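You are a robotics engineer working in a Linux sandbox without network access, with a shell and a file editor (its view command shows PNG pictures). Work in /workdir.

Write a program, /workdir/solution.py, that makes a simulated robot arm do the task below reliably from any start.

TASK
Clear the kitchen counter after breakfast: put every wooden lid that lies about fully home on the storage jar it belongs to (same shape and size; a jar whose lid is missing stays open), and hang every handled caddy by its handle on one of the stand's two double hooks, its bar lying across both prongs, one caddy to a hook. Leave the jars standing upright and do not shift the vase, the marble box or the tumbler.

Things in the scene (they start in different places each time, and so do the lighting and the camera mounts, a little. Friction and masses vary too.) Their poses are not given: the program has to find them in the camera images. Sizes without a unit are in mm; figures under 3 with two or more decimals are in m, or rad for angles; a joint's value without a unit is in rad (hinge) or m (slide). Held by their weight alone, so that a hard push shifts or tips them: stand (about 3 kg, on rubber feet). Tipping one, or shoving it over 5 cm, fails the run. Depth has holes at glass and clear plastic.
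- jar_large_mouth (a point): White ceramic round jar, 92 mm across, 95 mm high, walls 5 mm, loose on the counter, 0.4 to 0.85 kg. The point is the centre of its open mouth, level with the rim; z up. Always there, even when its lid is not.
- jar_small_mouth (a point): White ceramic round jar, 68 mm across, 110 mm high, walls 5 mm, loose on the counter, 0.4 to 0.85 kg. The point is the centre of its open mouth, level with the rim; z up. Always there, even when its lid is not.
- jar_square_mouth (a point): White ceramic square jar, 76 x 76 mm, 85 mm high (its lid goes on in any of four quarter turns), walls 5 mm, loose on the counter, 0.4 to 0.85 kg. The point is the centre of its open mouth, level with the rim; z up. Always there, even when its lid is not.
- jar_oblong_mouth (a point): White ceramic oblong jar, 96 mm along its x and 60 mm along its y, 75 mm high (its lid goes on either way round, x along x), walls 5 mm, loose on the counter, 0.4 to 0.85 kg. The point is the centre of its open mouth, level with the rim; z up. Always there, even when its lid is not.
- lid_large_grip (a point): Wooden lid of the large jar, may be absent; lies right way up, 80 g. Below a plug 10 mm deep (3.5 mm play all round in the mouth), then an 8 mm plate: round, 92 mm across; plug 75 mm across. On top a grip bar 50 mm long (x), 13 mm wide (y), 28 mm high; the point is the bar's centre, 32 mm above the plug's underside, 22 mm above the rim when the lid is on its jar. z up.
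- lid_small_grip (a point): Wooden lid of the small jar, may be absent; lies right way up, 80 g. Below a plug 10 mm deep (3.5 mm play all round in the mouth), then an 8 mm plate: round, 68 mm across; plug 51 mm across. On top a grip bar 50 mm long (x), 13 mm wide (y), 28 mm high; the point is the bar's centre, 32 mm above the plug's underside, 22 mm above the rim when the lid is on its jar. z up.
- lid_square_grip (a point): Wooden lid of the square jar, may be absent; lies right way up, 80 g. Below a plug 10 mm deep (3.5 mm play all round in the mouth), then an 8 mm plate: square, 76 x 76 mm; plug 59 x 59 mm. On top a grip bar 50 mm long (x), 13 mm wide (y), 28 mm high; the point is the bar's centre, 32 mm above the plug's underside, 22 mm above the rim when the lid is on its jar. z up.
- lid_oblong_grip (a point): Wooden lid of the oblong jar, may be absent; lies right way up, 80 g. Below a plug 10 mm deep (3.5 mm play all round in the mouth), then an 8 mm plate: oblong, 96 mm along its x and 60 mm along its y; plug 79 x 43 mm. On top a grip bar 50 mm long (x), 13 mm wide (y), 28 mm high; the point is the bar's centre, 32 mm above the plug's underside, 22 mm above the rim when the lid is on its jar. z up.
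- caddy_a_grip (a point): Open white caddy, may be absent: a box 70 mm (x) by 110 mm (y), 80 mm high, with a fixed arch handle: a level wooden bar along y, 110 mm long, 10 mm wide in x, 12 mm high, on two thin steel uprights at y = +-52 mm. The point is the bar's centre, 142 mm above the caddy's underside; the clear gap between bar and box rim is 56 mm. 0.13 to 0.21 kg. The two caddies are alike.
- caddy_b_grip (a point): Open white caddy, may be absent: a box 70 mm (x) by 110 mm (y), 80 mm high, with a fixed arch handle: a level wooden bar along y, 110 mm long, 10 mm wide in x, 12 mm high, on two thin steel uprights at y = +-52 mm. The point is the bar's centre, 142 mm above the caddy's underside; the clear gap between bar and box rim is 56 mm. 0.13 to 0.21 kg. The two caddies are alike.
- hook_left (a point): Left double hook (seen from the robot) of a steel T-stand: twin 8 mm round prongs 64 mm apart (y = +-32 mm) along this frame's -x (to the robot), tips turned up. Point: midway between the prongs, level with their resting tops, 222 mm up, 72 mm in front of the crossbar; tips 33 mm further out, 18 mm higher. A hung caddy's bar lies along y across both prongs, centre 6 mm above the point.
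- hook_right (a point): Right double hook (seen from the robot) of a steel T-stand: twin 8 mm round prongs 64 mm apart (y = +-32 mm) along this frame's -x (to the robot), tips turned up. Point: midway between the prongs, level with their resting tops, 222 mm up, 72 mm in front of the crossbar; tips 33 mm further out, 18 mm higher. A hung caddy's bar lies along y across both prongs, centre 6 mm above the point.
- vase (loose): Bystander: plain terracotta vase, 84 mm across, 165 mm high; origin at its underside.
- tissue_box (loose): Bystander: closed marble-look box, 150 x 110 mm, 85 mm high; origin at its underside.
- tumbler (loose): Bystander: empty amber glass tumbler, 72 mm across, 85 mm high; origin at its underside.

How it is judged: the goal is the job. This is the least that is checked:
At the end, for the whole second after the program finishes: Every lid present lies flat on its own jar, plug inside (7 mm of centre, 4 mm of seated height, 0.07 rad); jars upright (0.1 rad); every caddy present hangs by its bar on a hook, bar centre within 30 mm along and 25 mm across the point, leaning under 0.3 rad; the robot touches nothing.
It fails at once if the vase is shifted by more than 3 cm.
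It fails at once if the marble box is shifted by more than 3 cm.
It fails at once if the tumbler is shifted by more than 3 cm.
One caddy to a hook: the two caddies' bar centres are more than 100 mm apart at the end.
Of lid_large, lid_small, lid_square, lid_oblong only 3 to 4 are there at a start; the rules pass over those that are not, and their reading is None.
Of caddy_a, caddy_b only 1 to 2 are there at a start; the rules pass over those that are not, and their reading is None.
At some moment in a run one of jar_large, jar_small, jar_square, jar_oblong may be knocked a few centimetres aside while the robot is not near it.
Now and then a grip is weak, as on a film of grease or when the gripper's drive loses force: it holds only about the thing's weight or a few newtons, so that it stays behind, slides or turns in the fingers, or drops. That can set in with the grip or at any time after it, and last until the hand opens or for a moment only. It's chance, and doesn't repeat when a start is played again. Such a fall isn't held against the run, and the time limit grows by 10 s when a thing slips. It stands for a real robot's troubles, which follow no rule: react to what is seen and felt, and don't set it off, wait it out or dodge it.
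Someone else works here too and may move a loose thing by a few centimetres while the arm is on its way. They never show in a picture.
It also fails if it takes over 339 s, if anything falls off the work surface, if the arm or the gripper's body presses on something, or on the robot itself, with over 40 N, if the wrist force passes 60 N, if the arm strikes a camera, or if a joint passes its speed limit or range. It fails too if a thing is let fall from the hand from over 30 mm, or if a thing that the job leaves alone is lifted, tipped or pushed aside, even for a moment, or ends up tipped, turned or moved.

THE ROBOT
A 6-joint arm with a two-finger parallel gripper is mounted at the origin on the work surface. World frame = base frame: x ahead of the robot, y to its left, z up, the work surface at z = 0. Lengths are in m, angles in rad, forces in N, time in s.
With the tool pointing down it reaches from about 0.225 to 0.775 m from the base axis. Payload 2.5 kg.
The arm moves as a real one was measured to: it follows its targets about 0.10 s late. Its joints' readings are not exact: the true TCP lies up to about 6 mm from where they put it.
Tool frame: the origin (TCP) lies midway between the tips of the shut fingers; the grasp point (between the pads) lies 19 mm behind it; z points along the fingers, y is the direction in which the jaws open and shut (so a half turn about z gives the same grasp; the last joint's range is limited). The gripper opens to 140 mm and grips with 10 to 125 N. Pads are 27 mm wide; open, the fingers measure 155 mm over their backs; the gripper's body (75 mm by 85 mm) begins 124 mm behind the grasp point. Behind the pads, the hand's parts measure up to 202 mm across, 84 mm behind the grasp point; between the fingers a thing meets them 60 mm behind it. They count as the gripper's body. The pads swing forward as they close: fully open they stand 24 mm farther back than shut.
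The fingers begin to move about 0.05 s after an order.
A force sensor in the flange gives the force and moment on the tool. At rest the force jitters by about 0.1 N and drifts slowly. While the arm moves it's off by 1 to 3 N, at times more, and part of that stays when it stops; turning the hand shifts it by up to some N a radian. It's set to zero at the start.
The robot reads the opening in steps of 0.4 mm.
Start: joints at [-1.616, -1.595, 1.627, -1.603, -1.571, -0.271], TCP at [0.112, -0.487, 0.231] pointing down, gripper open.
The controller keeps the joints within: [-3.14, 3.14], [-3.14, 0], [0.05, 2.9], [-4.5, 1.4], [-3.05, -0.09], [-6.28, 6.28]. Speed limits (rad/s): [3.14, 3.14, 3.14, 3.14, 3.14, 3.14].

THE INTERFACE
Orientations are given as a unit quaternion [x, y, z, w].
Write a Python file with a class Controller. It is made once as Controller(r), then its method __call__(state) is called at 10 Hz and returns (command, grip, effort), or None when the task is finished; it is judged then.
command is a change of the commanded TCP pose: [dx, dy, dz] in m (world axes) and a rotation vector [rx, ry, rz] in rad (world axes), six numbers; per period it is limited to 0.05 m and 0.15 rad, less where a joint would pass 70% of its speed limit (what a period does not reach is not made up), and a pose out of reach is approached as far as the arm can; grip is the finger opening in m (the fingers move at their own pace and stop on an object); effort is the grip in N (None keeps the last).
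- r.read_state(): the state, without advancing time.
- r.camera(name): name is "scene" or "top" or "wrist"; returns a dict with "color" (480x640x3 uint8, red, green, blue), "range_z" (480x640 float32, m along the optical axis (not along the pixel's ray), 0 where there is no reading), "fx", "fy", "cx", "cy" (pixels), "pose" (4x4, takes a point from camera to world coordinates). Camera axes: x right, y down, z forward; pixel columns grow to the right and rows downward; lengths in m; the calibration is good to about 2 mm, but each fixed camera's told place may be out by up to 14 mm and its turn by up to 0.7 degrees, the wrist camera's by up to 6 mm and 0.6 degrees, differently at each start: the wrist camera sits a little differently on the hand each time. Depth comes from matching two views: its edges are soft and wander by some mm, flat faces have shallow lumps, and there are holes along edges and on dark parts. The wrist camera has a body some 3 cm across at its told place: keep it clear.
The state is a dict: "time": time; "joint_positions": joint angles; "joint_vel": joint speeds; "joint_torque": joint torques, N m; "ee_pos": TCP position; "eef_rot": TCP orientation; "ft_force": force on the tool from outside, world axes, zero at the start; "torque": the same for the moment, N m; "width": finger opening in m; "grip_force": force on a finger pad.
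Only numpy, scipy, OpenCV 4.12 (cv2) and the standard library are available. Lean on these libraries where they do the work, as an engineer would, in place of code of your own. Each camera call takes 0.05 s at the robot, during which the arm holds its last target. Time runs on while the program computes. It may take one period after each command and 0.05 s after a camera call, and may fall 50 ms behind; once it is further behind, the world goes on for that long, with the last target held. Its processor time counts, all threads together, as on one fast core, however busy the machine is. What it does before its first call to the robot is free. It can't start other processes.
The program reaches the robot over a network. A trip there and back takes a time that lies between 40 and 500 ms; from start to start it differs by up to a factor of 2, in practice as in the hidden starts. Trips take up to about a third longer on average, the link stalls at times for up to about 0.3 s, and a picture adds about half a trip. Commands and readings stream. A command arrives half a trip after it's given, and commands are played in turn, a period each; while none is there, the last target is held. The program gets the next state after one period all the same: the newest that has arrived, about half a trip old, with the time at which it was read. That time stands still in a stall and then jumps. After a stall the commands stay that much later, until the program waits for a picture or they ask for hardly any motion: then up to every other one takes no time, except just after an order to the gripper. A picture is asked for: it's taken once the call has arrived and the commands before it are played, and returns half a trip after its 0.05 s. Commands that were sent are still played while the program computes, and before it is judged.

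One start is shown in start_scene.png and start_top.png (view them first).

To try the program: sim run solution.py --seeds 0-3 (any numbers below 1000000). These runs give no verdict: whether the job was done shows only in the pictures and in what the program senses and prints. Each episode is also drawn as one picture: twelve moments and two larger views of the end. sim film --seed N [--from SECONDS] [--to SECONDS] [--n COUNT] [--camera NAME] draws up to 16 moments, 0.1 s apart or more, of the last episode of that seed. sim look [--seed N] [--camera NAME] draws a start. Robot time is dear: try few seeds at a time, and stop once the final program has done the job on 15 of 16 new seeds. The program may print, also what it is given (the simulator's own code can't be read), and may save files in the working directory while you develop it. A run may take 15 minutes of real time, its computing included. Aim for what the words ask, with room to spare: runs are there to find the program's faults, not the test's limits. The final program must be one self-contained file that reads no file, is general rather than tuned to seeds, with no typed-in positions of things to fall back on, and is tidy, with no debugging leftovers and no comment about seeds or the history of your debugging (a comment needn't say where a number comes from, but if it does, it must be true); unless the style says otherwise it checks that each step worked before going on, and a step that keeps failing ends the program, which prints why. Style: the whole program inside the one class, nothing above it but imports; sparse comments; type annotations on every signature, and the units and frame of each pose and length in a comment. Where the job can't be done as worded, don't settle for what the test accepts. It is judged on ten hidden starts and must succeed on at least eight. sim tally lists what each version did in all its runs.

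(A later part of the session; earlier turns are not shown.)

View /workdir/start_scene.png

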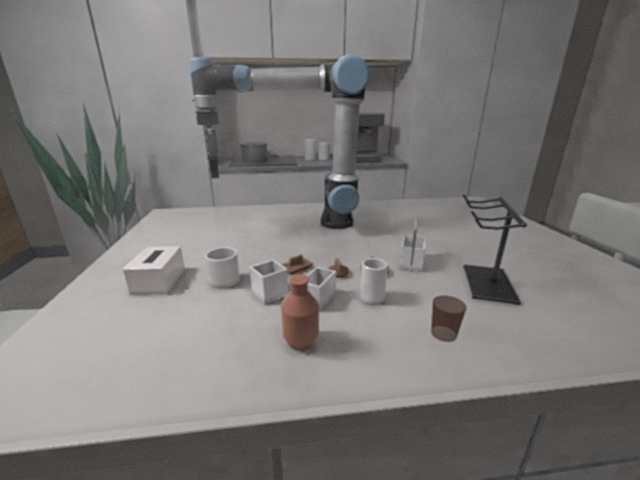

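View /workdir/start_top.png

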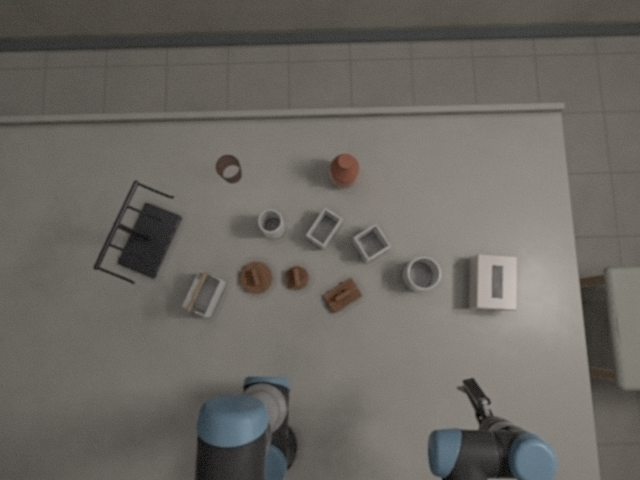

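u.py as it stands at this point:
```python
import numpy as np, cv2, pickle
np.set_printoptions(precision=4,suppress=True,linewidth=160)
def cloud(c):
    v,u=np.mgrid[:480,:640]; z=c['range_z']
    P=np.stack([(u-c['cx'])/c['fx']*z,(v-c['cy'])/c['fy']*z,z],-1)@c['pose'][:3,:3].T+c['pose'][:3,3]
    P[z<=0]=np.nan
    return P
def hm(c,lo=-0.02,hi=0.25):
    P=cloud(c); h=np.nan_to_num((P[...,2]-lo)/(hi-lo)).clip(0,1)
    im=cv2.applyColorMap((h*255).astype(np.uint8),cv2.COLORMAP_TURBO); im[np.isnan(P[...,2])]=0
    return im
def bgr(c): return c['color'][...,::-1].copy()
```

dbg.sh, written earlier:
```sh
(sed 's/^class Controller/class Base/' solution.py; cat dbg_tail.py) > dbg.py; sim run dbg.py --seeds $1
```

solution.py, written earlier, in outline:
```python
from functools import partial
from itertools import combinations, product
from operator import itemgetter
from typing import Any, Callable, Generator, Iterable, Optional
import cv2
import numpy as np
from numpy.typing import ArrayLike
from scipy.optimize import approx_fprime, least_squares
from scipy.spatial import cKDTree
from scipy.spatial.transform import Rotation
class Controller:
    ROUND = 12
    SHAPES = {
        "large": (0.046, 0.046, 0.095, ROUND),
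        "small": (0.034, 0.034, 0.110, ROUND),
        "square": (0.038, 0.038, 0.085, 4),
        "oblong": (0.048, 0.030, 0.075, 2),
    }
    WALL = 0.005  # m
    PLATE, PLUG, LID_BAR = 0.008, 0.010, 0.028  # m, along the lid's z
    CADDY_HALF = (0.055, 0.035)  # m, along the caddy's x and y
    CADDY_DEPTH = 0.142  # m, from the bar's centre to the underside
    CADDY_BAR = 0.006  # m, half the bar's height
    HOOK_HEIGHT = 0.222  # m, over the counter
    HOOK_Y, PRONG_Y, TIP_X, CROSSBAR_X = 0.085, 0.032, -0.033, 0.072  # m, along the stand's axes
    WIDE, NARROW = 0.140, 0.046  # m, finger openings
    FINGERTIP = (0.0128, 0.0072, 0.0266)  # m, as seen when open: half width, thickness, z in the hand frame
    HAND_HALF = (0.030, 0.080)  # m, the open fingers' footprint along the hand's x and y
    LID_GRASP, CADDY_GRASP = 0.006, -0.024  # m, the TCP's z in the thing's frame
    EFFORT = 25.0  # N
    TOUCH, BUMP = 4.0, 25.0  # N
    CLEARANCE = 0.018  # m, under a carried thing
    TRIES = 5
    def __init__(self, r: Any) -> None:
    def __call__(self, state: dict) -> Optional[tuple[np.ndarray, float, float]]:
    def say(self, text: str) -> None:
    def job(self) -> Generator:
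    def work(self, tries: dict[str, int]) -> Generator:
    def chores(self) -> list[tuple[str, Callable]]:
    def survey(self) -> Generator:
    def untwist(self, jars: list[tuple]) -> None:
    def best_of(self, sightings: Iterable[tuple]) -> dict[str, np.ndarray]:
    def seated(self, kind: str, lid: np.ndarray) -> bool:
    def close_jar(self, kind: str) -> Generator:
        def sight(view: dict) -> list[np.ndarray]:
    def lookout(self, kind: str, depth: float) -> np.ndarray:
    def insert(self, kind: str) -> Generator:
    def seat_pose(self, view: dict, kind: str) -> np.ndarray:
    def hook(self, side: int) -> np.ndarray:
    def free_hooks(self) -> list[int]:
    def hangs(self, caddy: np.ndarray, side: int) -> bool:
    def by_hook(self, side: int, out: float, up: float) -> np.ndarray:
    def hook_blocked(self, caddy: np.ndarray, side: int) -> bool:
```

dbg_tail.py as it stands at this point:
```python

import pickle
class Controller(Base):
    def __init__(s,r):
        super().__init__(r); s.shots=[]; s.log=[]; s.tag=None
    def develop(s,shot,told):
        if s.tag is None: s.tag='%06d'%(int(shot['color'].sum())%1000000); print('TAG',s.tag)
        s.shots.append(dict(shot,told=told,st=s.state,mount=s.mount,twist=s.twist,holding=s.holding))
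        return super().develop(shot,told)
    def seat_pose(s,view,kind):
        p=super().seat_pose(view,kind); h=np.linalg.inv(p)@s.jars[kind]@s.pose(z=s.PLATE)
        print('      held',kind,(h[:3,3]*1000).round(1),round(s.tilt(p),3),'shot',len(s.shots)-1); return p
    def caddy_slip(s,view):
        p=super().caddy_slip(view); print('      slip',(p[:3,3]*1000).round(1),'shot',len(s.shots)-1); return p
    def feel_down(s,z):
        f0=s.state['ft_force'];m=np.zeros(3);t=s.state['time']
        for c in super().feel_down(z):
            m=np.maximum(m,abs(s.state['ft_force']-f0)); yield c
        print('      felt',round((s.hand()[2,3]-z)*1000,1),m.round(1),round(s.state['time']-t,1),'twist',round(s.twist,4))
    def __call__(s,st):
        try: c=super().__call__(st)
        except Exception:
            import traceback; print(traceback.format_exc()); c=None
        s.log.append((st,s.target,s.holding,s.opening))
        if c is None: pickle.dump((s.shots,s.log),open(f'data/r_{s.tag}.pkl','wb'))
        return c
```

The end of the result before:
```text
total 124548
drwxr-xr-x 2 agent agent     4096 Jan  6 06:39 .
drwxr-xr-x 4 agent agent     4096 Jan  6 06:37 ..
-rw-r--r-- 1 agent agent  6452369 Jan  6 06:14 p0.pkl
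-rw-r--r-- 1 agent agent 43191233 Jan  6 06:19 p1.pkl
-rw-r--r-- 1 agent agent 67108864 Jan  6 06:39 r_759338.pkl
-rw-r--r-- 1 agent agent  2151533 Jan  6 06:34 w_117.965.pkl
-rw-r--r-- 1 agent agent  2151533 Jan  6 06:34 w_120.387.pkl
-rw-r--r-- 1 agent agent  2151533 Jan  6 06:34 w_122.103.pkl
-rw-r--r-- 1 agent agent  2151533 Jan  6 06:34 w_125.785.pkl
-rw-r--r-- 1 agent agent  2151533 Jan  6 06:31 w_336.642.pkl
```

```bash
cd /workdir; rm data/r_*; python3 - <<'E'
s=open('dbg_tail.py').read()
s=s.replace("        if c is None: pickle.dump","""        if c is None:
            for h in s.shots:
                h['color']=cv2.imencode('.png',h['color'])[1]; h['range_z']=cv2.imencode('.png',np.uint16(h['range_z'].clip(0,6)*1e4))[1]
            pickle.dump""").replace("(s.shots,s.log)","(s.shots[:80],s.log)")
open('dbg_tail.py','w').write(s)
E
cat >> u.py <<'E'
def load(tag):
    sh,log=pickle.load(open(f'data/r_{tag}.pkl','rb'))
    for h in sh: h['color']=cv2.imdecode(h['color'],-1); h['range_z']=np.float32(cv2.imdecode(h['range_z'],-1))/1e4
    return sh,log
def view(h):
    from solution import Controller
    class Rb:
        def read_state(s): return h['st']
    C=Controller(Rb());C.mount=h['mount'];C.twist=h['twist'];C.holding=h['holding']
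    return C,C.develop(h,h['told'])
E
time sh dbg.sh 0-2;  sh dbg.sh 4-7
```

```text
seed 0: ran (116.54 s, 2.06 s of it while the program computed)
  peaks (forces smoothed over 0.04 s; joint_speed as a share of its limit): {'wrist_N': 11.64, 'joint_speed': 0.41}; upsets: ['jar_large knocked at 49.4 s']
  printed:
    TAG 902411
       8.8 s  seen: lids ['large', 'oblong', 'small', 'square'], caddies 2
          slip [-2.6  0.  -0.4] shot 7
          slip [-2.8  0.  -0.4] shot 8
          felt 4.1 [1.5 0.9 5.1] 1.3 twist -0.0126
      24.0 s  caddy hung: bar at [ 0.6 -2.7  6.6] mm from the hook point
          slip [-1.4  0.  -0.3] shot 12
          slip [-1.5  0.  -0.4] shot 13
          felt 4.2 [1.9 0.4 6.4] 1.3 twist -0.0126
      38.2 s  caddy hung: bar at [ 0.8 -3.4  6.8] mm from the hook point
          held small [-1.6  0.6 -5.9] 0.0 shot 17
          held small [-1.1  0.3 -5.9] 0.0 shot 18
          felt 2.1 [1.4 1.  6.6] 3.1 twist -0.0126
      54.8 s  small lid seated: 1.5 mm off centre, +0.0 mm high, tilted 0.007 rad
          held square [-1.1 -0.  -5.9] 0.0 shot 22
          held square [-0.7  0.  -6. ] 0.0 shot 23
          felt 2.1 [1.4 0.5 5.2] 3.0 twist -0.0126
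      71.5 s  square lid seated: 1.4 mm off centre, +0.0 mm high, tilted 0.002 rad
          held oblong [-0.5 -0.  -5.9] 0.0 shot 27
          held oblong [-1.3 -0.2 -5.9] 0.0 shot 28
          felt 2.7 [1.2 0.4 4.9] 2.9 twist -0.0126
      90.1 s  oblong lid seated: 1.2 mm off centre, +0.2 mm high, tilted 0.003 rad
          held large [-0.8 -0.  -5.9] 0.0 shot 32
          held large [-0.3 -0.1 -5.9] 0.0 shot 33
          felt 0.2 [0.6 0.4 2.3] 3.5 twist -0.0126
     105.1 s  large lid seated: 0.7 mm off centre, +0.2 mm high, tilted 0.004 rad
     113.8 s  seen: lids ['large', 'oblong', 'small', 'square'], caddies 1
     113.8 s  stopped: a caddy is not found upright
seed 1: ran (110.2 s, 2.63 s of it while the program computed)
  peaks (forces smoothed over 0.04 s; joint_speed as a share of its limit): {'wrist_N': 12.19, 'joint_speed': 0.41}; upsets: ['jar_square knocked at 43.9 s']
  printed:
    TAG 099407
       8.5 s  seen: lids ['large', 'oblong', 'small', 'square'], caddies 1
          slip [-1.3  0.  -0.3] shot 7
          slip [-1.2  0.  -0.2] shot 8
          felt 3.9 [1.5 0.9 7.1] 1.2 twist -0.0162
      22.3 s  caddy hung: bar at [ 0.9 -0.6  6.4] mm from the hook point
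          held square [-1.4 -0.4 -6. ] 0.0 shot 12
          held square [-1.2  0.2 -5.9] 0.0 shot 13
          felt 1.9 [1.5 1.4 9.3] 2.6 twist -0.0162
      37.6 s  square lid seated: 1.2 mm off centre, -0.0 mm high, tilted 0.005 rad
      44.5 s  oblong lid: it slipped out of the fingers
      54.4 s  seen: lids ['large', 'oblong', 'small', 'square'], caddies 1
          held oblong [-1.7  0.3 -5.9] 0.0 shot 24
          held oblong [-1.5  0.1 -6. ] 0.0 shot 25
          felt 1.9 [1.5 0.6 4.3] 2.5 twist -0.0166
      68.5 s  oblong lid seated: 1.6 mm off centre, -0.1 mm high, tilted 0.002 rad
          held small [-1.2  0.2 -5.9] 0.0 shot 29
          held small [-0.9  0.3 -5.9] 0.0 shot 30
          felt 1.9 [1.9 0.8 8.4] 2.6 twist -0.0166
      84.3 s  small lid seated: 1.0 mm off centre, -0.0 mm high, tilted 0.005 rad
          held large [-1.1  0.3 -5.9] 0.0 shot 34
          held large [-0.9  0.1 -5.9] 0.0 shot 35
          felt 2.1 [0.4 0.6 4.6] 2.5 twist -0.0166
      99.3 s  large lid seated: 1.1 mm off centre, +0.0 mm high, tilted 0.001 rad
     107.6 s  seen: lids ['large', 'oblong', 'small', 'square'], caddies 1
     107.6 s  finished: every lid is seen seated and every caddy is seen hanging
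seed 2: ran (97.65 s, 2.73 s of it while the program computed)
  peaks (forces smoothed over 0.04 s; joint_speed as a share of its limit): {'wrist_N': 11.41, 'joint_speed': 0.46}; upsets: ['lid_large was moved 19 mm at 40.9 s', 'jar_oblong knocked at 55.0 s']
  printed:
    TAG 797498
       8.7 s  seen: lids ['large', 'oblong', 'square'], caddies 1
          slip [-2.7  0.  -0.3] shot 7
          slip [-2.7  0.  -0.4] shot 8
          felt 3.9 [1.3 0.7 7.8] 1.3 twist -0.0171
      22.9 s  caddy hung: bar at [ 0.7 -0.   6.5] mm from the hook point
          held oblong [-1.2  0.2 -5.8] 0.0 shot 12
          held oblong [-1.8  0.1 -5.9] 0.0 shot 13
          felt 2.5 [0.8 0.7 6.9] 2.8 twist -0.0171
      39.9 s  oblong lid seated: 1.2 mm off centre, +0.3 mm high, tilted 0.005 rad
      45.8 s  large lid: it slipped out of the fingers
      55.8 s  seen: lids ['large', 'oblong', 'square'], caddies 1
          held large [-1.1  0.  -6. ] 0.0 shot 24
          held large [-0.8  0.1 -6. ] 0.0 shot 25
          felt 2.1 [1.7 0.8 7.1] 2.8 twist -0.017
      71.1 s  large lid seated: 1.2 mm off centre, +0.2 mm high, tilted 0.001 rad
          held square [-0.6  0.  -6. ] 0.0 shot 29
          held square [-0.6 -0.  -6. ] 0.0 shot 30
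          felt 2.0 [1.5 0.5 5.6] 2.9 twist -0.017
      85.7 s  square lid seated: 1.3 mm off centre, +0.1 mm high, tilted 0.003 rad
      95.0 s  seen: lids ['large', 'oblong', 'square'], caddies 1
      95.0 s  finished: every lid is seen seated and every caddy is seen hanging
seed 0 drawn, picture: /workdir/pics/film_20_0.png
seed 1 drawn, picture: /workdir/pics/film_20_1.png
seed 2 drawn, picture: /workdir/pics/film_20_2.png
3 run
seed 4: ran (94.99 s, 2.06 s of it while the program computed)
  peaks (forces smoothed over 0.04 s; joint_speed as a share of its limit): {'wrist_N': 10.89, 'joint_speed': 0.51}
  printed:
    TAG 460514
       8.6 s  seen: lids ['large', 'oblong', 'small', 'square'], caddies 1
          slip [-2.1  0.  -0.7] shot 7
          slip [-2.1  0.  -0.7] shot 8
          felt 2.7 [1.2 0.7 4.1] 1.4 twist -0.0171
      23.3 s  caddy hung: bar at [ 0.3 -0.3  5.3] mm from the hook point
          held square [-1.1  0.3 -6.2] 0.0 shot 12
          held square [-0.5 -0.1 -6.2] 0.0 shot 13
          felt 1.4 [1.3 0.6 7.2] 3.1 twist -0.0171
      39.6 s  square lid seated: 0.8 mm off centre, -0.5 mm high, tilted 0.001 rad
          held large [-1.8 -0.4 -6.1] 0.0 shot 17
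          held large [-1.5 -0.1 -6.2] 0.0 shot 18
          felt 1.5 [0.8 0.5 4.8] 2.8 twist -0.0171
      53.4 s  large lid seated: 1.6 mm off centre, -0.4 mm high, tilted 0.001 rad
          held oblong [-1.4 -0.  -6.1] 0.0 shot 22
          held oblong [-1.1  0.6 -6.2] 0.0 shot 23
          felt 1.8 [0.9 0.7 7. ] 2.8 twist -0.0171
      68.3 s  oblong lid seated: 1.2 mm off centre, -0.3 mm high, tilted 0.003 rad
          held small [-2.   0.3 -6.2] 0.0 shot 27
          held small [-1.8  0.3 -6.2] 0.0 shot 28
          felt 1.2 [1.3 1.  7.8] 2.9 twist -0.0171
      83.4 s  small lid seated: 2.5 mm off centre, -0.5 mm high, tilted 0.001 rad
      92.4 s  seen: lids ['large', 'oblong', 'small', 'square'], caddies 1
      92.4 s  finished: every lid is seen seated and every caddy is seen hanging
seed 5: ran (126.94 s, 2.96 s of it while the program computed)
  peaks (forces smoothed over 0.04 s; joint_speed as a share of its limit): {'wrist_N': 12.78, 'joint_speed': 0.59}; upsets: ['jar_oblong knocked at 57.9 s']
  printed:
    TAG 313744
       8.7 s  seen: lids ['large', 'oblong', 'small', 'square'], caddies 2
          slip [ 0.5  0.  -0.6] shot 7
          slip [ 0.4  0.  -0.5] shot 8
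          felt 3.7 [1.4 0.7 6.6] 1.3 twist -0.0153
      23.7 s  caddy hung: bar at [-0.6  0.   6.3] mm from the hook point
      29.7 s  caddy: it slipped out of the fingers
      40.3 s  seen: lids ['large', 'oblong', 'small', 'square'], caddies 1
          slip [-2.   0.  -0.2] shot 19
          slip [-2.   0.  -0.4] shot 20
          felt 3.7 [1.4 0.5 6.9] 1.3 twist -0.0152
      55.5 s  caddy hung: bar at [ 0.6 -2.3  6.3] mm from the hook point
          held square [-1.4  0.1 -6. ] 0.0 shot 24
          held square [-0.5  0.1 -6. ] 0.0 shot 25
          felt 1.8 [0.9 1.1 5.6] 2.8 twist -0.0152
      71.3 s  square lid seated: 1.4 mm off centre, -0.0 mm high, tilted 0.003 rad
          held oblong [-1.2  0.5 -6. ] 0.0 shot 29
          held oblong [-1.3  0.2 -6.1] 0.0 shot 30
          felt 1.9 [1.1 1.1 7.4] 2.9 twist -0.0152
      85.5 s  oblong lid seated: 1.5 mm off centre, +0.1 mm high, tilted 0.003 rad
          held large [-1.7 -0.1 -6. ] 0.0 shot 34
          held large [-1.6 -0.1 -6. ] 0.0 shot 35
          felt 2.0 [1.6 0.8 7.3] 3.1 twist -0.0152
     100.4 s  large lid seated: 1.4 mm off centre, +0.1 mm high, tilted 0.003 rad
          held small [-1.9  0.2 -6. ] 0.0 shot 39
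          held small [-1.6  0.2 -5.9] 0.0 shot 40
          felt 2.0 [1.5 0.7 7.1] 2.8 twist -0.0152
     115.5 s  small lid seated: 1.6 mm off centre, -0.0 mm high, tilted 0.002 rad
     124.1 s  seen: lids ['large', 'oblong', 'small', 'square'], caddies 1
     124.1 s  stopped: a caddy is not found upright
seed 6: ran (121.2 s, 3.37 s of it while the program computed)
  peaks (forces smoothed over 0.04 s; joint_speed as a share of its limit): {'wrist_N': 12.92, 'joint_speed': 0.39}; upsets: ['jar_large knocked at 20.4 s']
  printed:
    TAG 203628
       9.0 s  seen: lids ['large', 'oblong', 'square'], caddies 1
          slip [-2.9  0.  -0.5] shot 7
          slip [-3.   0.  -0.6] shot 8
          felt 3.5 [1.1 1.  4.4] 1.6 twist -0.0139
      23.4 s  caddy hung: bar at [ 0.7 -2.8  6.2] mm from the hook point
      32.3 s  oblong lid: it slipped out of the fingers
      42.4 s  seen: lids ['large', 'oblong', 'square'], caddies 1
          held oblong [-1.2 -0.2 -6. ] 0.0 shot 19
          held oblong [-0.4  0.  -6. ] 0.0 shot 20
          felt 1.9 [1.5 1.5 7.2] 3.3 twist -0.0145
      58.9 s  oblong lid seated: 1.0 mm off centre, +0.0 mm high, tilted 0.002 rad
      66.5 s  square lid: it slipped out of the fingers
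      77.4 s  seen: lids ['large', 'oblong', 'square'], caddies 1
          held square [-1.7  0.2 -6. ] 0.0 shot 31
          held square [-1.3  0.  -6. ] 0.0 shot 32
          felt 1.7 [1.1 0.4 5.9] 3.3 twist -0.013
      92.9 s  square lid seated: 1.5 mm off centre, -0.3 mm high, tilted 0.003 rad
          held large [-1.3 -0.  -6.1] 0.0 shot 36
          held large [-0.8 -0.2 -6.1] 0.0 shot 37
          felt 1.9 [1.4 0.5 6.1] 3.6 twist -0.013
     108.6 s  large lid seated: 1.2 mm off centre, +0.0 mm high, tilted 0.002 rad
     118.5 s  seen: lids ['large', 'oblong', 'square'], caddies 1
     118.5 s  finished: every lid is seen seated and every caddy is seen hanging
seed 7: ran (103.66 s, 2.16 s of it while the program computed)
  peaks (forces smoothed over 0.04 s; joint_speed as a share of its limit): {'wrist_N': 11.55, 'joint_speed': 0.52}; upsets: ['jar_small knocked at 31.2 s']
  printed:
    TAG 450033
       8.5 s  seen: lids ['large', 'oblong', 'small', 'square'], caddies 2
          slip [-2.   0.  -0.3] shot 7
          slip [-2.1  0.  -0.5] shot 8
          felt 4.5 [1.1 0.8 8. ] 1.1 twist -0.0157
      22.1 s  caddy hung: bar at [ 1.3 -1.1  7.3] mm from the hook point
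          slip [-1.9  0.  -6.9] shot 12
          slip [-1.7  0.  -6.9] shot 13
          felt 4.9 [1.  0.3 5.8] 1.0 twist -0.0157
      35.2 s  caddy hung: bar at [ 1.3 -2.6  7.3] mm from the hook point
          held oblong [-0.8  0.4 -5.8] 0.0 shot 17
          held oblong [-0.6  0.4 -5.8] 0.0 shot 18
          felt 2.4 [1.5 0.7 7.2] 2.5 twist -0.0157
      50.7 s  oblong lid seated: 1.4 mm off centre, +0.4 mm high, tilted 0.003 rad
          held square [-0.6  0.3 -5.7] 0.0 shot 22
          held square [-1.   0.3 -5.7] 0.0 shot 23
          felt 2.3 [1.1 0.5 5.5] 2.5 twist -0.0157
      64.5 s  square lid seated: 1.0 mm off centre, +0.3 mm high, tilted 0.005 rad
          held large [-0.3  0.4 -5.7] 0.0 shot 27
          held large [-0.5  0.3 -5.8] 0.0 shot 28
          felt 2.4 [1.9 0.8 7.8] 2.6 twist -0.0157
      78.7 s  large lid seated: 1.2 mm off centre, +0.5 mm high, tilted 0.004 rad
          held small [-0.7  0.4 -5.8] 0.0 shot 32
          held small [-0.9  0.2 -5.7] 0.0 shot 33
          felt 2.5 [1.1 0.8 5.9] 2.5 twist -0.0157
      92.5 s  small lid seated: 1.9 mm off centre, +0.5 mm high, tilted 0.002 rad
     101.0 s  seen: lids ['large', 'oblong', 'small', 'square'], caddies 1
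     101.0 s  stopped: a caddy is not found upright
seed 4 drawn, picture: /workdir/pics/film_24_4.png
seed 5 drawn, picture: /workdir/pics/film_24_5.png
seed 6 drawn, picture: /workdir/pics/film_24_6.png
seed 7 drawn, picture: /workdir/pics/film_24_7.png
4 run

real	2m12.769s
user	0m0.039s
sys	0m0.012s
```

```bash
cd /workdir; cat > a4.py <<'E'
from u import *
ims=[]
for tag in ('902411','313744','450033'):
    sh,log=load(tag)
    for h in sh[-5:]:
        if abs(np.arctan2(h['told'][1,3],h['told'][0,3])-.45)<.1:
            C,v=view(h);print(len(C.find_caddies(v)));im=bgr(h);im[v['wood']&v['firm']&(v['xyz'][...,2]>.13)]=(0,255,0);ims.append(im)
for tag,ks in (('099407',[18,19]),('797498',[18]),('313744',[15]),('203628',[14,26])):
    sh,log=load(tag)
    ims+=[bgr(sh[k]) for k in ks]
    for i in range(1,len(log)):
        if log[i][2] and not log[i-1][2]: i0=i
        if log[i-1][2] and not log[i][2] and log[i][0]['width']<.006:
            print(tag)
            for st,T,_,_ in log[i0-2:i+2]: print('  ',round(st['time'],2),st['ee_pos'].round(3),round(st['width']*1000,1),round(st['grip_force'],1),st['ft_force'].round(1))
cv2.imwrite('m.png',np.vstack([np.hstack(ims[i:i+3]) for i in (0,3,6)]))
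E
python3 a4.py
```

View /workdir/m.png

```text
1
1
0
099407
   42.3 [ 0.418 -0.195  0.021] 11.7 25.2 [ 0.4 -0.4  1.6]
   42.4 [ 0.418 -0.195  0.021] 11.7 25.2 [-0.1 -0.1  2.6]
   42.5 [ 0.418 -0.195  0.021] 12.1 18.5 [-0.1 -0.6  0.7]
   42.59 [ 0.418 -0.195  0.021] 12.9 6.9 [ 0.  -0.1  1.3]
   42.7 [ 0.418 -0.194  0.023] 12.9 6.4 [ 0.2 -0.1 -1. ]
   42.79 [ 0.418 -0.194  0.028] 12.9 5.7 [-0.  -0.5 -1.5]
   42.9 [ 0.418 -0.195  0.036] 12.9 4.7 [-0.2  0.3 -0.5]
   43.0 [ 0.418 -0.195  0.039] 12.5 6.4 [ 0.  -0.4 -0.4]
   43.1 [ 0.419 -0.194  0.039] 12.5 6.5 [-1.  -0.2 -0.8]
   43.2 [ 0.422 -0.191  0.039] 12.5 6.5 [-0.8 -0.3 -0.8]
   43.3 [ 0.427 -0.184  0.039] 12.5 6.5 [-0.2  0.6 -0.2]
   43.4 [ 0.436 -0.175  0.039] 12.5 6.5 [-1.  -1.  -0.5]
   43.5 [ 0.447 -0.164  0.039] 12.5 6.5 [0.6 0.6 0.5]
   43.6 [ 0.459 -0.151  0.039] 12.5 6.5 [ 0.5  0.6 -0.2]
   43.69 [ 0.471 -0.138  0.039] 12.5 6.5 [ 0.7  0.5 -0.1]
   43.8 [ 0.485 -0.122  0.039] 12.5 6.5 [ 2.4  2.5 -0.1]
   43.89 [ 0.497 -0.11   0.039] 12.5 6.5 [ 2.3  2.1 -0. ]
   44.0 [ 0.509 -0.096  0.039] 12.5 6.5 [1.6 3.8 0.1]
   44.1 [ 0.518 -0.086  0.039] 12.5 6.5 [2.1 4.  0.2]
   44.2 [ 0.525 -0.079  0.039] 12.5 6.5 [2.5 5.  0.1]
   44.3 [ 0.529 -0.075  0.039] 12.5 6.5 [1.9 5.4 0.6]
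   44.4 [ 0.53  -0.074  0.04 ] 12.5 6.4 [ 1.8  5.7 -0.7]
   44.5 [ 0.53  -0.074  0.047] 0.4 0.0 [ 2.7  6.1 -1. ]
   44.6 [ 0.53  -0.074  0.059] 0.0 0.0 [ 2.2  6.  -0.3]
797498
   45.03 [ 0.474 -0.092  0.021] 11.7 26.0 [-5.9  1.8 21. ]
   45.13 [ 0.474 -0.092  0.021] 11.7 25.5 [-0.7  2.6  2.5]
   45.23 [ 0.474 -0.092  0.021] 11.7 25.5 [-1.1  2.4  2.8]
   45.33 [ 0.474 -0.092  0.021] 12.9 4.2 [-0.9  2.9  0.7]
   45.43 [ 0.474 -0.092  0.021] 12.9 3.5 [-1.   2.5 -0.6]
   45.53 [ 0.474 -0.092  0.026] 12.9 3.2 [-0.8  1.8 -1.5]
   45.63 [ 0.474 -0.092  0.033] 12.9 2.7 [-1.1  1.8 -0.2]
   45.73 [ 0.474 -0.092  0.039] 12.9 2.9 [-0.5  2.  -1.2]
   45.83 [ 0.474 -0.092  0.045] 3.0 0.0 [-1.5  2.5 -1.4]
   45.93 [ 0.474 -0.092  0.058] 0.0 0.0 [-1.   3.  -1.5]
313744
   29.04 [0.348 0.317 0.115] 9.1 26.3 [ 4.2 -4.5  1.7]
   29.15 [0.348 0.317 0.115] 9.1 26.3 [ 4.1 -4.7  1.8]
   29.24 [0.348 0.317 0.115] 9.4 10.4 [ 4.5 -4.2  0.4]
   29.34 [0.348 0.317 0.115] 9.8 4.0 [ 4.3 -4.7  0.7]
   29.44 [0.348 0.317 0.116] 9.8 3.7 [ 3.9 -4.3 -0.8]
   29.54 [0.347 0.317 0.121] 9.8 3.3 [ 4.7 -4.8 -2.1]
   29.64 [0.348 0.317 0.133] 9.8 2.5 [ 4.  -4.1 -1.5]
   29.74 [0.348 0.317 0.15 ] 1.5 0.0 [ 3.3 -4.  -1.4]
   29.84 [0.348 0.317 0.169] 0.0 0.0 [ 3.5 -5.1  0. ]
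203628
   30.56 [ 0.358 -0.312  0.022] 11.7 25.6 [-3.7  0.2  2.7]
   30.67 [ 0.358 -0.312  0.022] 11.7 25.6 [-3.8  0.5  2.5]
   30.77 [ 0.358 -0.312  0.022] 11.7 25.6 [-3.5  0.3  2.4]
   30.84 [ 0.358 -0.312  0.021] 12.9 3.3 [-3.1  0.5  0.6]
   30.96 [ 0.358 -0.312  0.022] 12.9 2.5 [-3.3  0.5 -0.4]
   31.07 [ 0.358 -0.312  0.025] 12.9 2.3 [-3.3  0.2 -0.6]
   31.17 [ 0.358 -0.312  0.031] 12.9 2.0 [-2.8  0.2 -0.9]
   31.27 [ 0.358 -0.312  0.037] 12.9 1.7 [-3.5  0.4 -0.1]
   31.37 [ 0.359 -0.313  0.039] 12.9 2.4 [-4.   0.8 -0.6]
   31.47 [ 0.36  -0.314  0.039] 12.9 2.4 [-4.1  0.6 -0.1]
   31.57 [ 0.364 -0.317  0.039] 12.9 2.4 [-3.8  0.2 -0.7]
   31.67 [ 0.368 -0.321  0.039] 12.9 2.4 [-2.6  1.2 -1.2]
   31.77 [ 0.372 -0.325  0.039] 12.9 2.4 [-2.3  0.5 -0.2]
   31.86 [ 0.376 -0.329  0.039] 12.9 2.4 [-1.1  0.7  0.7]
   31.97 [ 0.379 -0.332  0.039] 12.9 2.4 [-1.1  0.4  0.2]
   32.07 [ 0.38  -0.334  0.039] 12.9 2.4 [-0.5  0.7  0. ]
   32.16 [ 0.381 -0.334  0.041] 12.9 2.4 [-0.2  0.4 -1.2]
   32.26 [ 0.381 -0.334  0.048] 0.0 0.0 [-0.2 -0.5 -1.3]
   32.37 [ 0.381 -0.334  0.062] 0.0 0.0 [-0.4 -0.4  0.6]
203628
   64.27 [ 0.449 -0.078  0.021] 11.7 25.3 [-4.7 -0.6  2.1]
   64.37 [ 0.449 -0.078  0.021] 11.7 25.3 [-4.9 -0.7  2.3]
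   64.47 [ 0.449 -0.078  0.021] 11.7 25.3 [-4.9 -0.7  2. ]
   64.57 [ 0.449 -0.078  0.021] 12.9 6.6 [-4.5 -0.5  0.9]
   64.67 [ 0.449 -0.078  0.021] 12.9 6.3 [-4.8 -0.2 -0.7]
   64.77 [ 0.449 -0.078  0.024] 12.9 5.9 [-5.3 -0.4 -1.1]
   64.87 [ 0.449 -0.078  0.031] 12.9 5.0 [-4.9  0.1 -0.3]
   64.97 [ 0.449 -0.078  0.037] 12.9 4.4 [-4.5 -0.5 -0.6]
   65.07 [ 0.449 -0.078  0.039] 12.5 6.1 [-4.5 -0.5 -0.8]
   65.17 [ 0.45  -0.077  0.039] 12.5 6.1 [-5.5 -0.9 -0.7]
   65.27 [ 0.452 -0.075  0.039] 12.5 6.2 [-5.7 -0.7 -1.5]
   65.37 [ 0.457 -0.072  0.039] 12.5 6.1 [-5.7 -2.   0.3]
   65.47 [ 0.463 -0.066  0.039] 12.5 6.2 [-6.4 -1.2 -0.7]
   65.57 [ 0.47  -0.06   0.039] 12.5 6.2 [-7.4 -1.9 -1.2]
   65.67 [ 0.478 -0.053  0.039] 12.5 6.2 [-7.2 -1.9 -0.4]
   65.77 [ 0.486 -0.046  0.039] 12.5 6.2 [-6.8 -3.  -0.2]
   65.86 [ 0.494 -0.039  0.039] 12.5 6.2 [-7.9 -3.5 -0.5]
   65.96 [ 0.501 -0.033  0.039] 12.5 6.2 [-7.2 -3.7 -0.7]
   66.07 [ 0.507 -0.028  0.039] 12.5 6.2 [-6.7 -4.2 -0.2]
   66.16 [ 0.511 -0.024  0.039] 12.5 6.2 [-7.4 -4.9 -0.4]
   66.27 [ 0.513 -0.022  0.04 ] 12.5 6.1 [-7.  -4.7 -1.1]
   66.37 [ 0.513 -0.022  0.042] 12.1 6.0 [-7.  -4.6 -1.6]
   66.47 [ 0.513 -0.022  0.051] 0.0 0.0 [-6.6 -3.8 -1.8]
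   66.57 [ 0.514 -0.022  0.066] 0.0 0.0 [-7.2 -4.3 -1.2]
```

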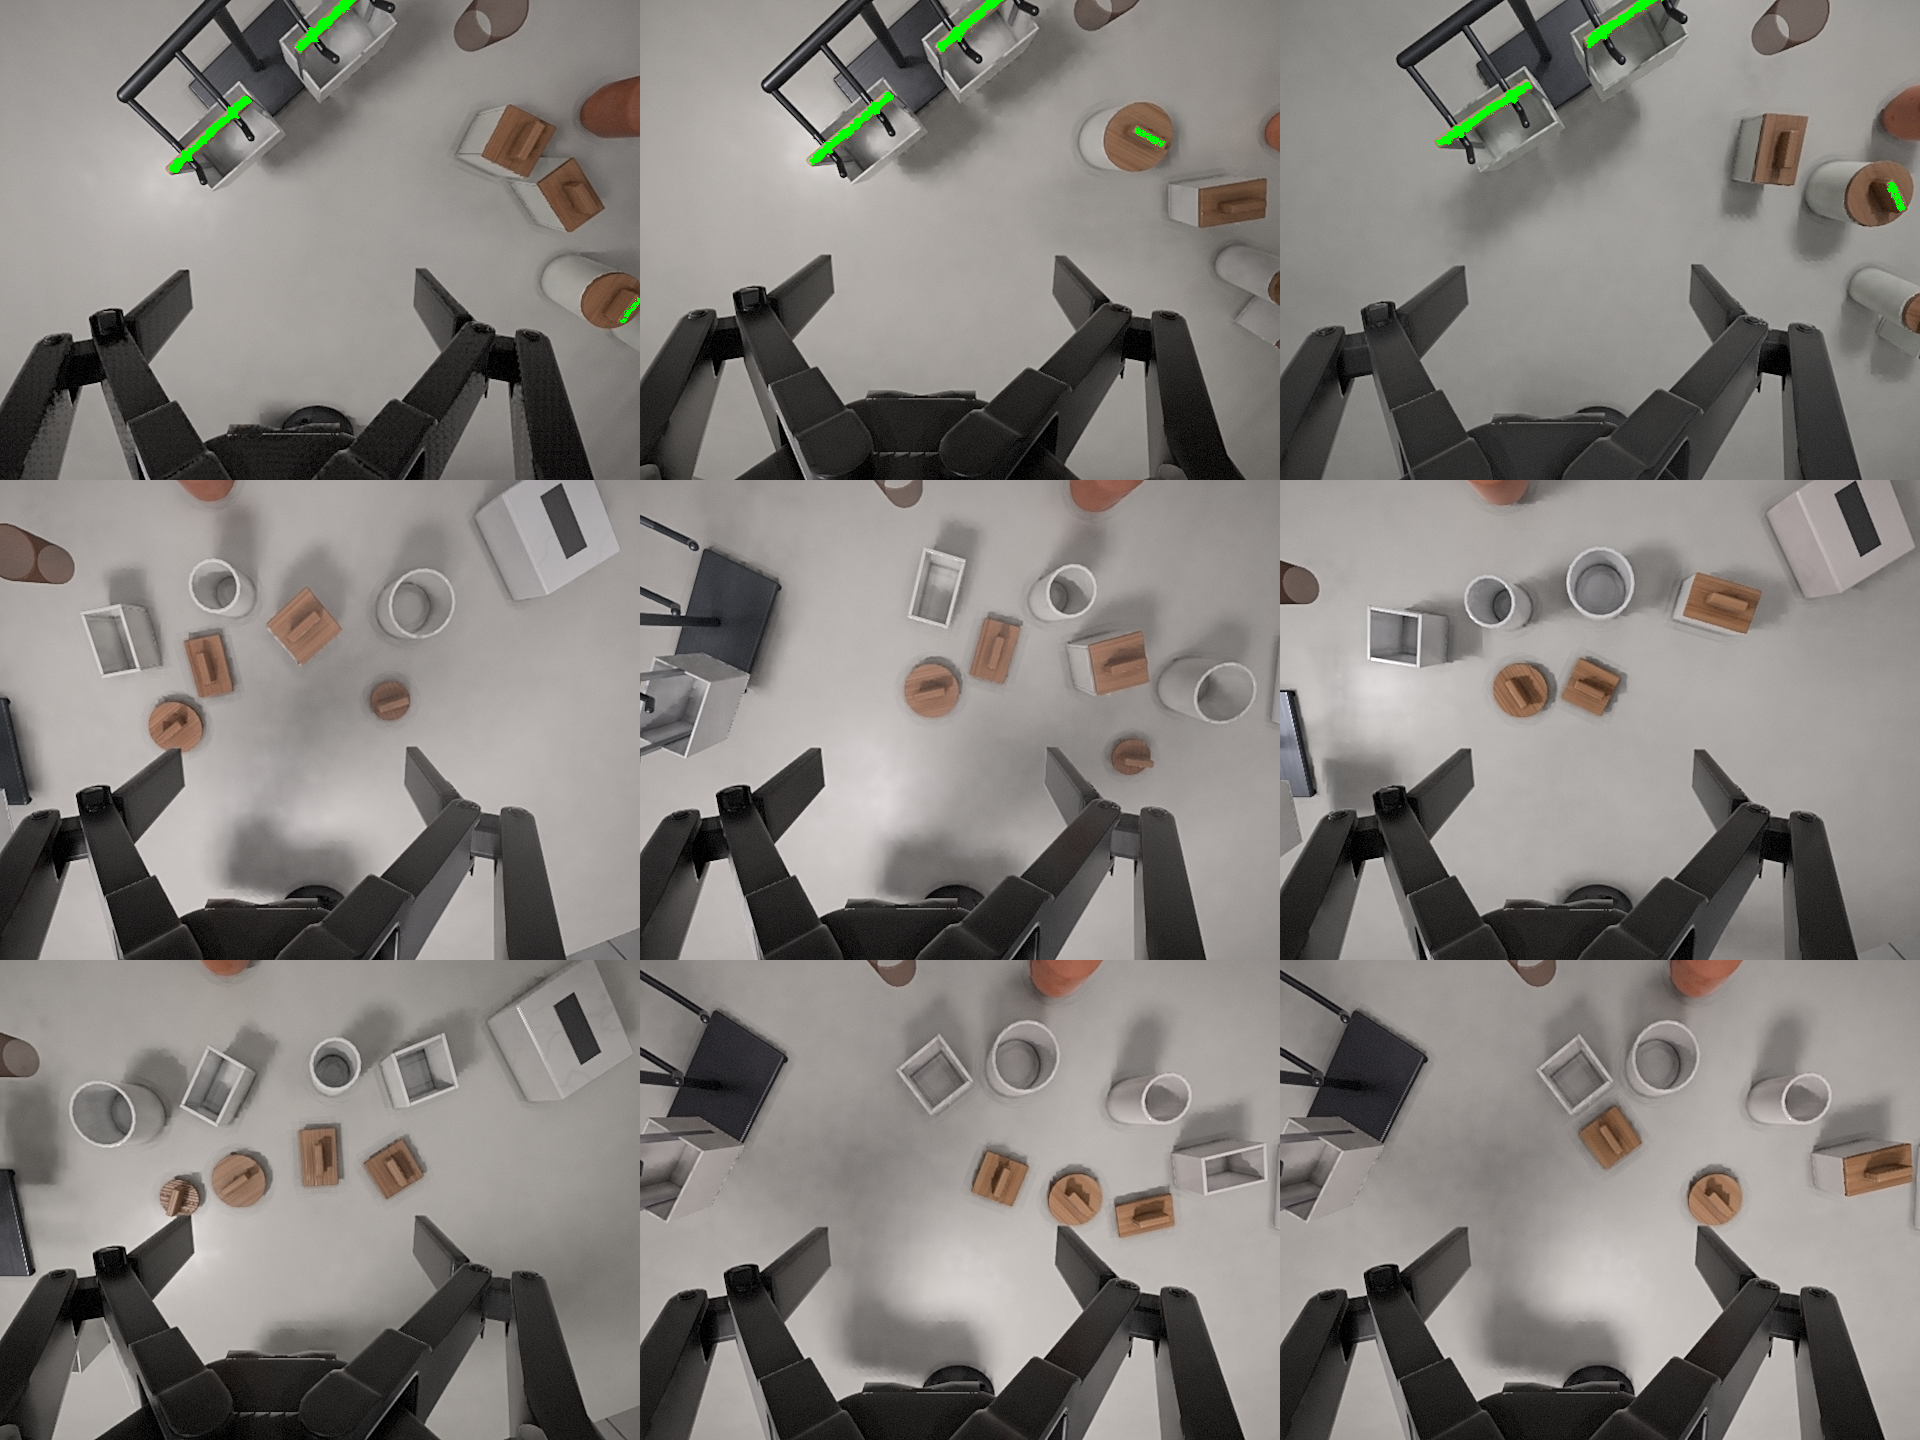

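```bash
cd /workdir; cat > a5.py <<'E'
from u import *
import glob
ims=[]
for f in sorted(glob.glob('data/r_*')):
    tag=f[7:13];sh,log=load(tag);out=[];hand=[];js=[]
    w=[(round(st['time'],1),round(st['grip_force'])) for st,T,h,o in log if h and st['grip_force']<22]
    print(tag,'weak',w[:12])
    for i,h in enumerate(sh):
        C,v=view(h)
        if h['holding']:
            if h['st']['width']>.0105:
                wood=v['xyz'][v['wood']&v['firm']];s=C.fit_lid(v,wood[np.linalg.norm(wood-v['hand'][:3,3],axis=1)<.06],C.SHAPES,v['hand']);hand.append((s[1][:2],round(float(s[0]),2)))
                js+=[round(s,2) for s,k,p in C.find_jars(v,[s[1]])]
        else:
            L=C.find_lids(v,C.SHAPES)
            for s,k,p in L:
                if h['told'][2,3]<.3 and C.apart(p,v['hand'])<.04: out.append(round(float(s),2))
                loc=C.transform(np.linalg.inv(p),v['xyz'].reshape(-1,3));m=((C.outside(k,loc)<-.003)&(abs(loc[:,2])<.003)).reshape(480,640)&v['valid']
                if m.sum()>100 and v['wood'][m].mean()<.97:
                    y,x=np.argwhere(m).mean(0).astype(int);im=bgr(h);im2=im.copy();im2[C.border(v['wood'])]=(0,255,0)
                    ims.append(np.vstack([cv2.resize(cv2.getRectSubPix(a,(130,130),(int(x),int(y))),None,fx=2,fy=2) for a in (im,im2)]));print('  glare',i,k,round(s,2),v['wood'][m].mean())
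    print('  near',out,'\n  hand',hand,'\n  jar',js)
sh,_=load('313744');h=sh[15];C,v=view(h);im=bgr(h);im2=im.copy();im2[C.border(v['wood'])]=(0,255,0)
ims.insert(0,np.vstack([cv2.resize(cv2.getRectSubPix(a,(130,130),(180,237)),None,fx=2,fy=2) for a in (im,im2)]))
cv2.imwrite('m.png',np.hstack(ims[:7]))
E
OMP_NUM_THREADS=1 python3 a5.py
```

View /workdir/m.png

```text
099407 weak [(42.5, 18), (42.6, 7), (42.7, 6), (42.8, 6), (42.9, 5), (43.0, 6), (43.1, 6), (43.2, 6), (43.3, 6), (43.4, 6), (43.5, 6), (43.6, 6)]
  glare 14 small 0.46 0.9650485436893204
  near [1.0, 0.71, 0.79, 1.0, 0.85, 1.0, 0.83, 0.77, 1.0, 0.79, 0.85, 1.0, 0.81, 0.81] 
  hand [('sq', 0.65), ('sq', 0.67), ('ob', 0.65), ('ob', 0.65), ('sm', 0.62), ('sm', 0.62), ('la', 0.65), ('la', 0.65)] 
  jar [1.0, 1.0, 1.0, 1.0]
203628 weak [(30.8, 3), (31.0, 2), (31.1, 2), (31.2, 2), (31.3, 2), (31.4, 2), (31.5, 2), (31.6, 2), (31.7, 2), (31.8, 2), (31.9, 2), (32.0, 2)]
  near [1.0, 0.73, 1.0, 0.73, 0.9, 1.0, 0.73, 1.0, 0.75, 0.81, 1.0, 0.79, 0.81] 
  hand [('ob', 0.69), ('ob', 0.71), ('sq', 0.65), ('sq', 0.67), ('la', 0.69), ('la', 0.71)] 
  jar [1.0, 1.0, 1.0]
313744 weak [(29.2, 10), (29.3, 4), (29.4, 4), (29.5, 3), (29.6, 2)]
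  glare 22 large 0.77 0.8453981385729059
  glare 23 small 0.54 0.9132195545270466
  glare 26 small 0.62 0.4825503355704698
  glare 28 small 0.5 0.7488192357234865
  near [1.0, 0.73, 0.79, 1.0, 0.71, 0.79, 1.0, 0.75, 0.73, 0.98, 0.69, 0.75] 
  hand [('sq', 0.62), ('sq', 0.65), ('ob', 0.65), ('ob', 0.62), ('la', 0.65), ('la', 0.62), ('sm', 0.6), ('sm', 0.6)] 
  jar [1.0, 1.0, 1.0, 1.0]
450033 weak [(28.7, 16)]
  glare 35 small 0.62 0.9688128772635815
  near [1.0, 0.73, 0.9, 1.0, 0.73, 0.69, 1.0, 0.79, 0.81, 1.0, 0.79, 0.9] 
  hand [('ob', 0.71), ('ob', 0.71), ('sq', 0.67), ('sq', 0.67), ('la', 0.69), ('la', 0.69), ('sm', 0.65), ('sm', 0.62)] 
  jar [1.0, 1.0, 1.0, 1.0]
460514 weak []
  near [1.0, 0.62, 0.58, 1.0, 0.77, 0.69, 1.0, 0.77, 0.81, 0.98, 0.65, 0.67] 
  hand [('sq', 0.56), ('sq', 0.62), ('la', 0.58), ('la', 0.62), ('ob', 0.54), ('ob', 0.6), ('sm', 0.56), ('sm', 0.6)] 
  jar [1.0, 1.0, 1.0, 1.0]
797498 weak [(45.3, 4), (45.4, 4), (45.5, 3), (45.6, 3), (45.7, 3)]
  near [1.0, 0.73, 0.9, 1.0, 0.77, 1.0, 0.77, 0.81, 1.0, 0.73, 0.83] 
  hand [('ob', 0.69), ('ob', 0.67), ('la', 0.69), ('la', 0.71), ('sq', 0.71), ('sq', 0.71)] 
  jar [1.0, 1.0, 1.0]
902411 weak [(96.8, 15), (96.9, 15), (97.0, 15), (97.1, 15), (97.2, 15), (97.3, 15), (97.4, 15), (97.5, 15), (97.6, 15), (98.0, 15), (98.1, 15), (98.2, 15)]
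  near [1.0, 0.83, 0.94, 1.0, 0.75, 0.83, 1.0, 0.73, 0.9, 1.0, 0.79, 0.81] 
  hand [('sm', 0.65), ('sm', 0.65), ('sq', 0.69), ('sq', 0.75), ('ob', 0.56), ('ob', 0.71), ('la', 0.73), ('la', 0.77)] 
  jar [1.0, 1.0, 1.0, 1.0]
```

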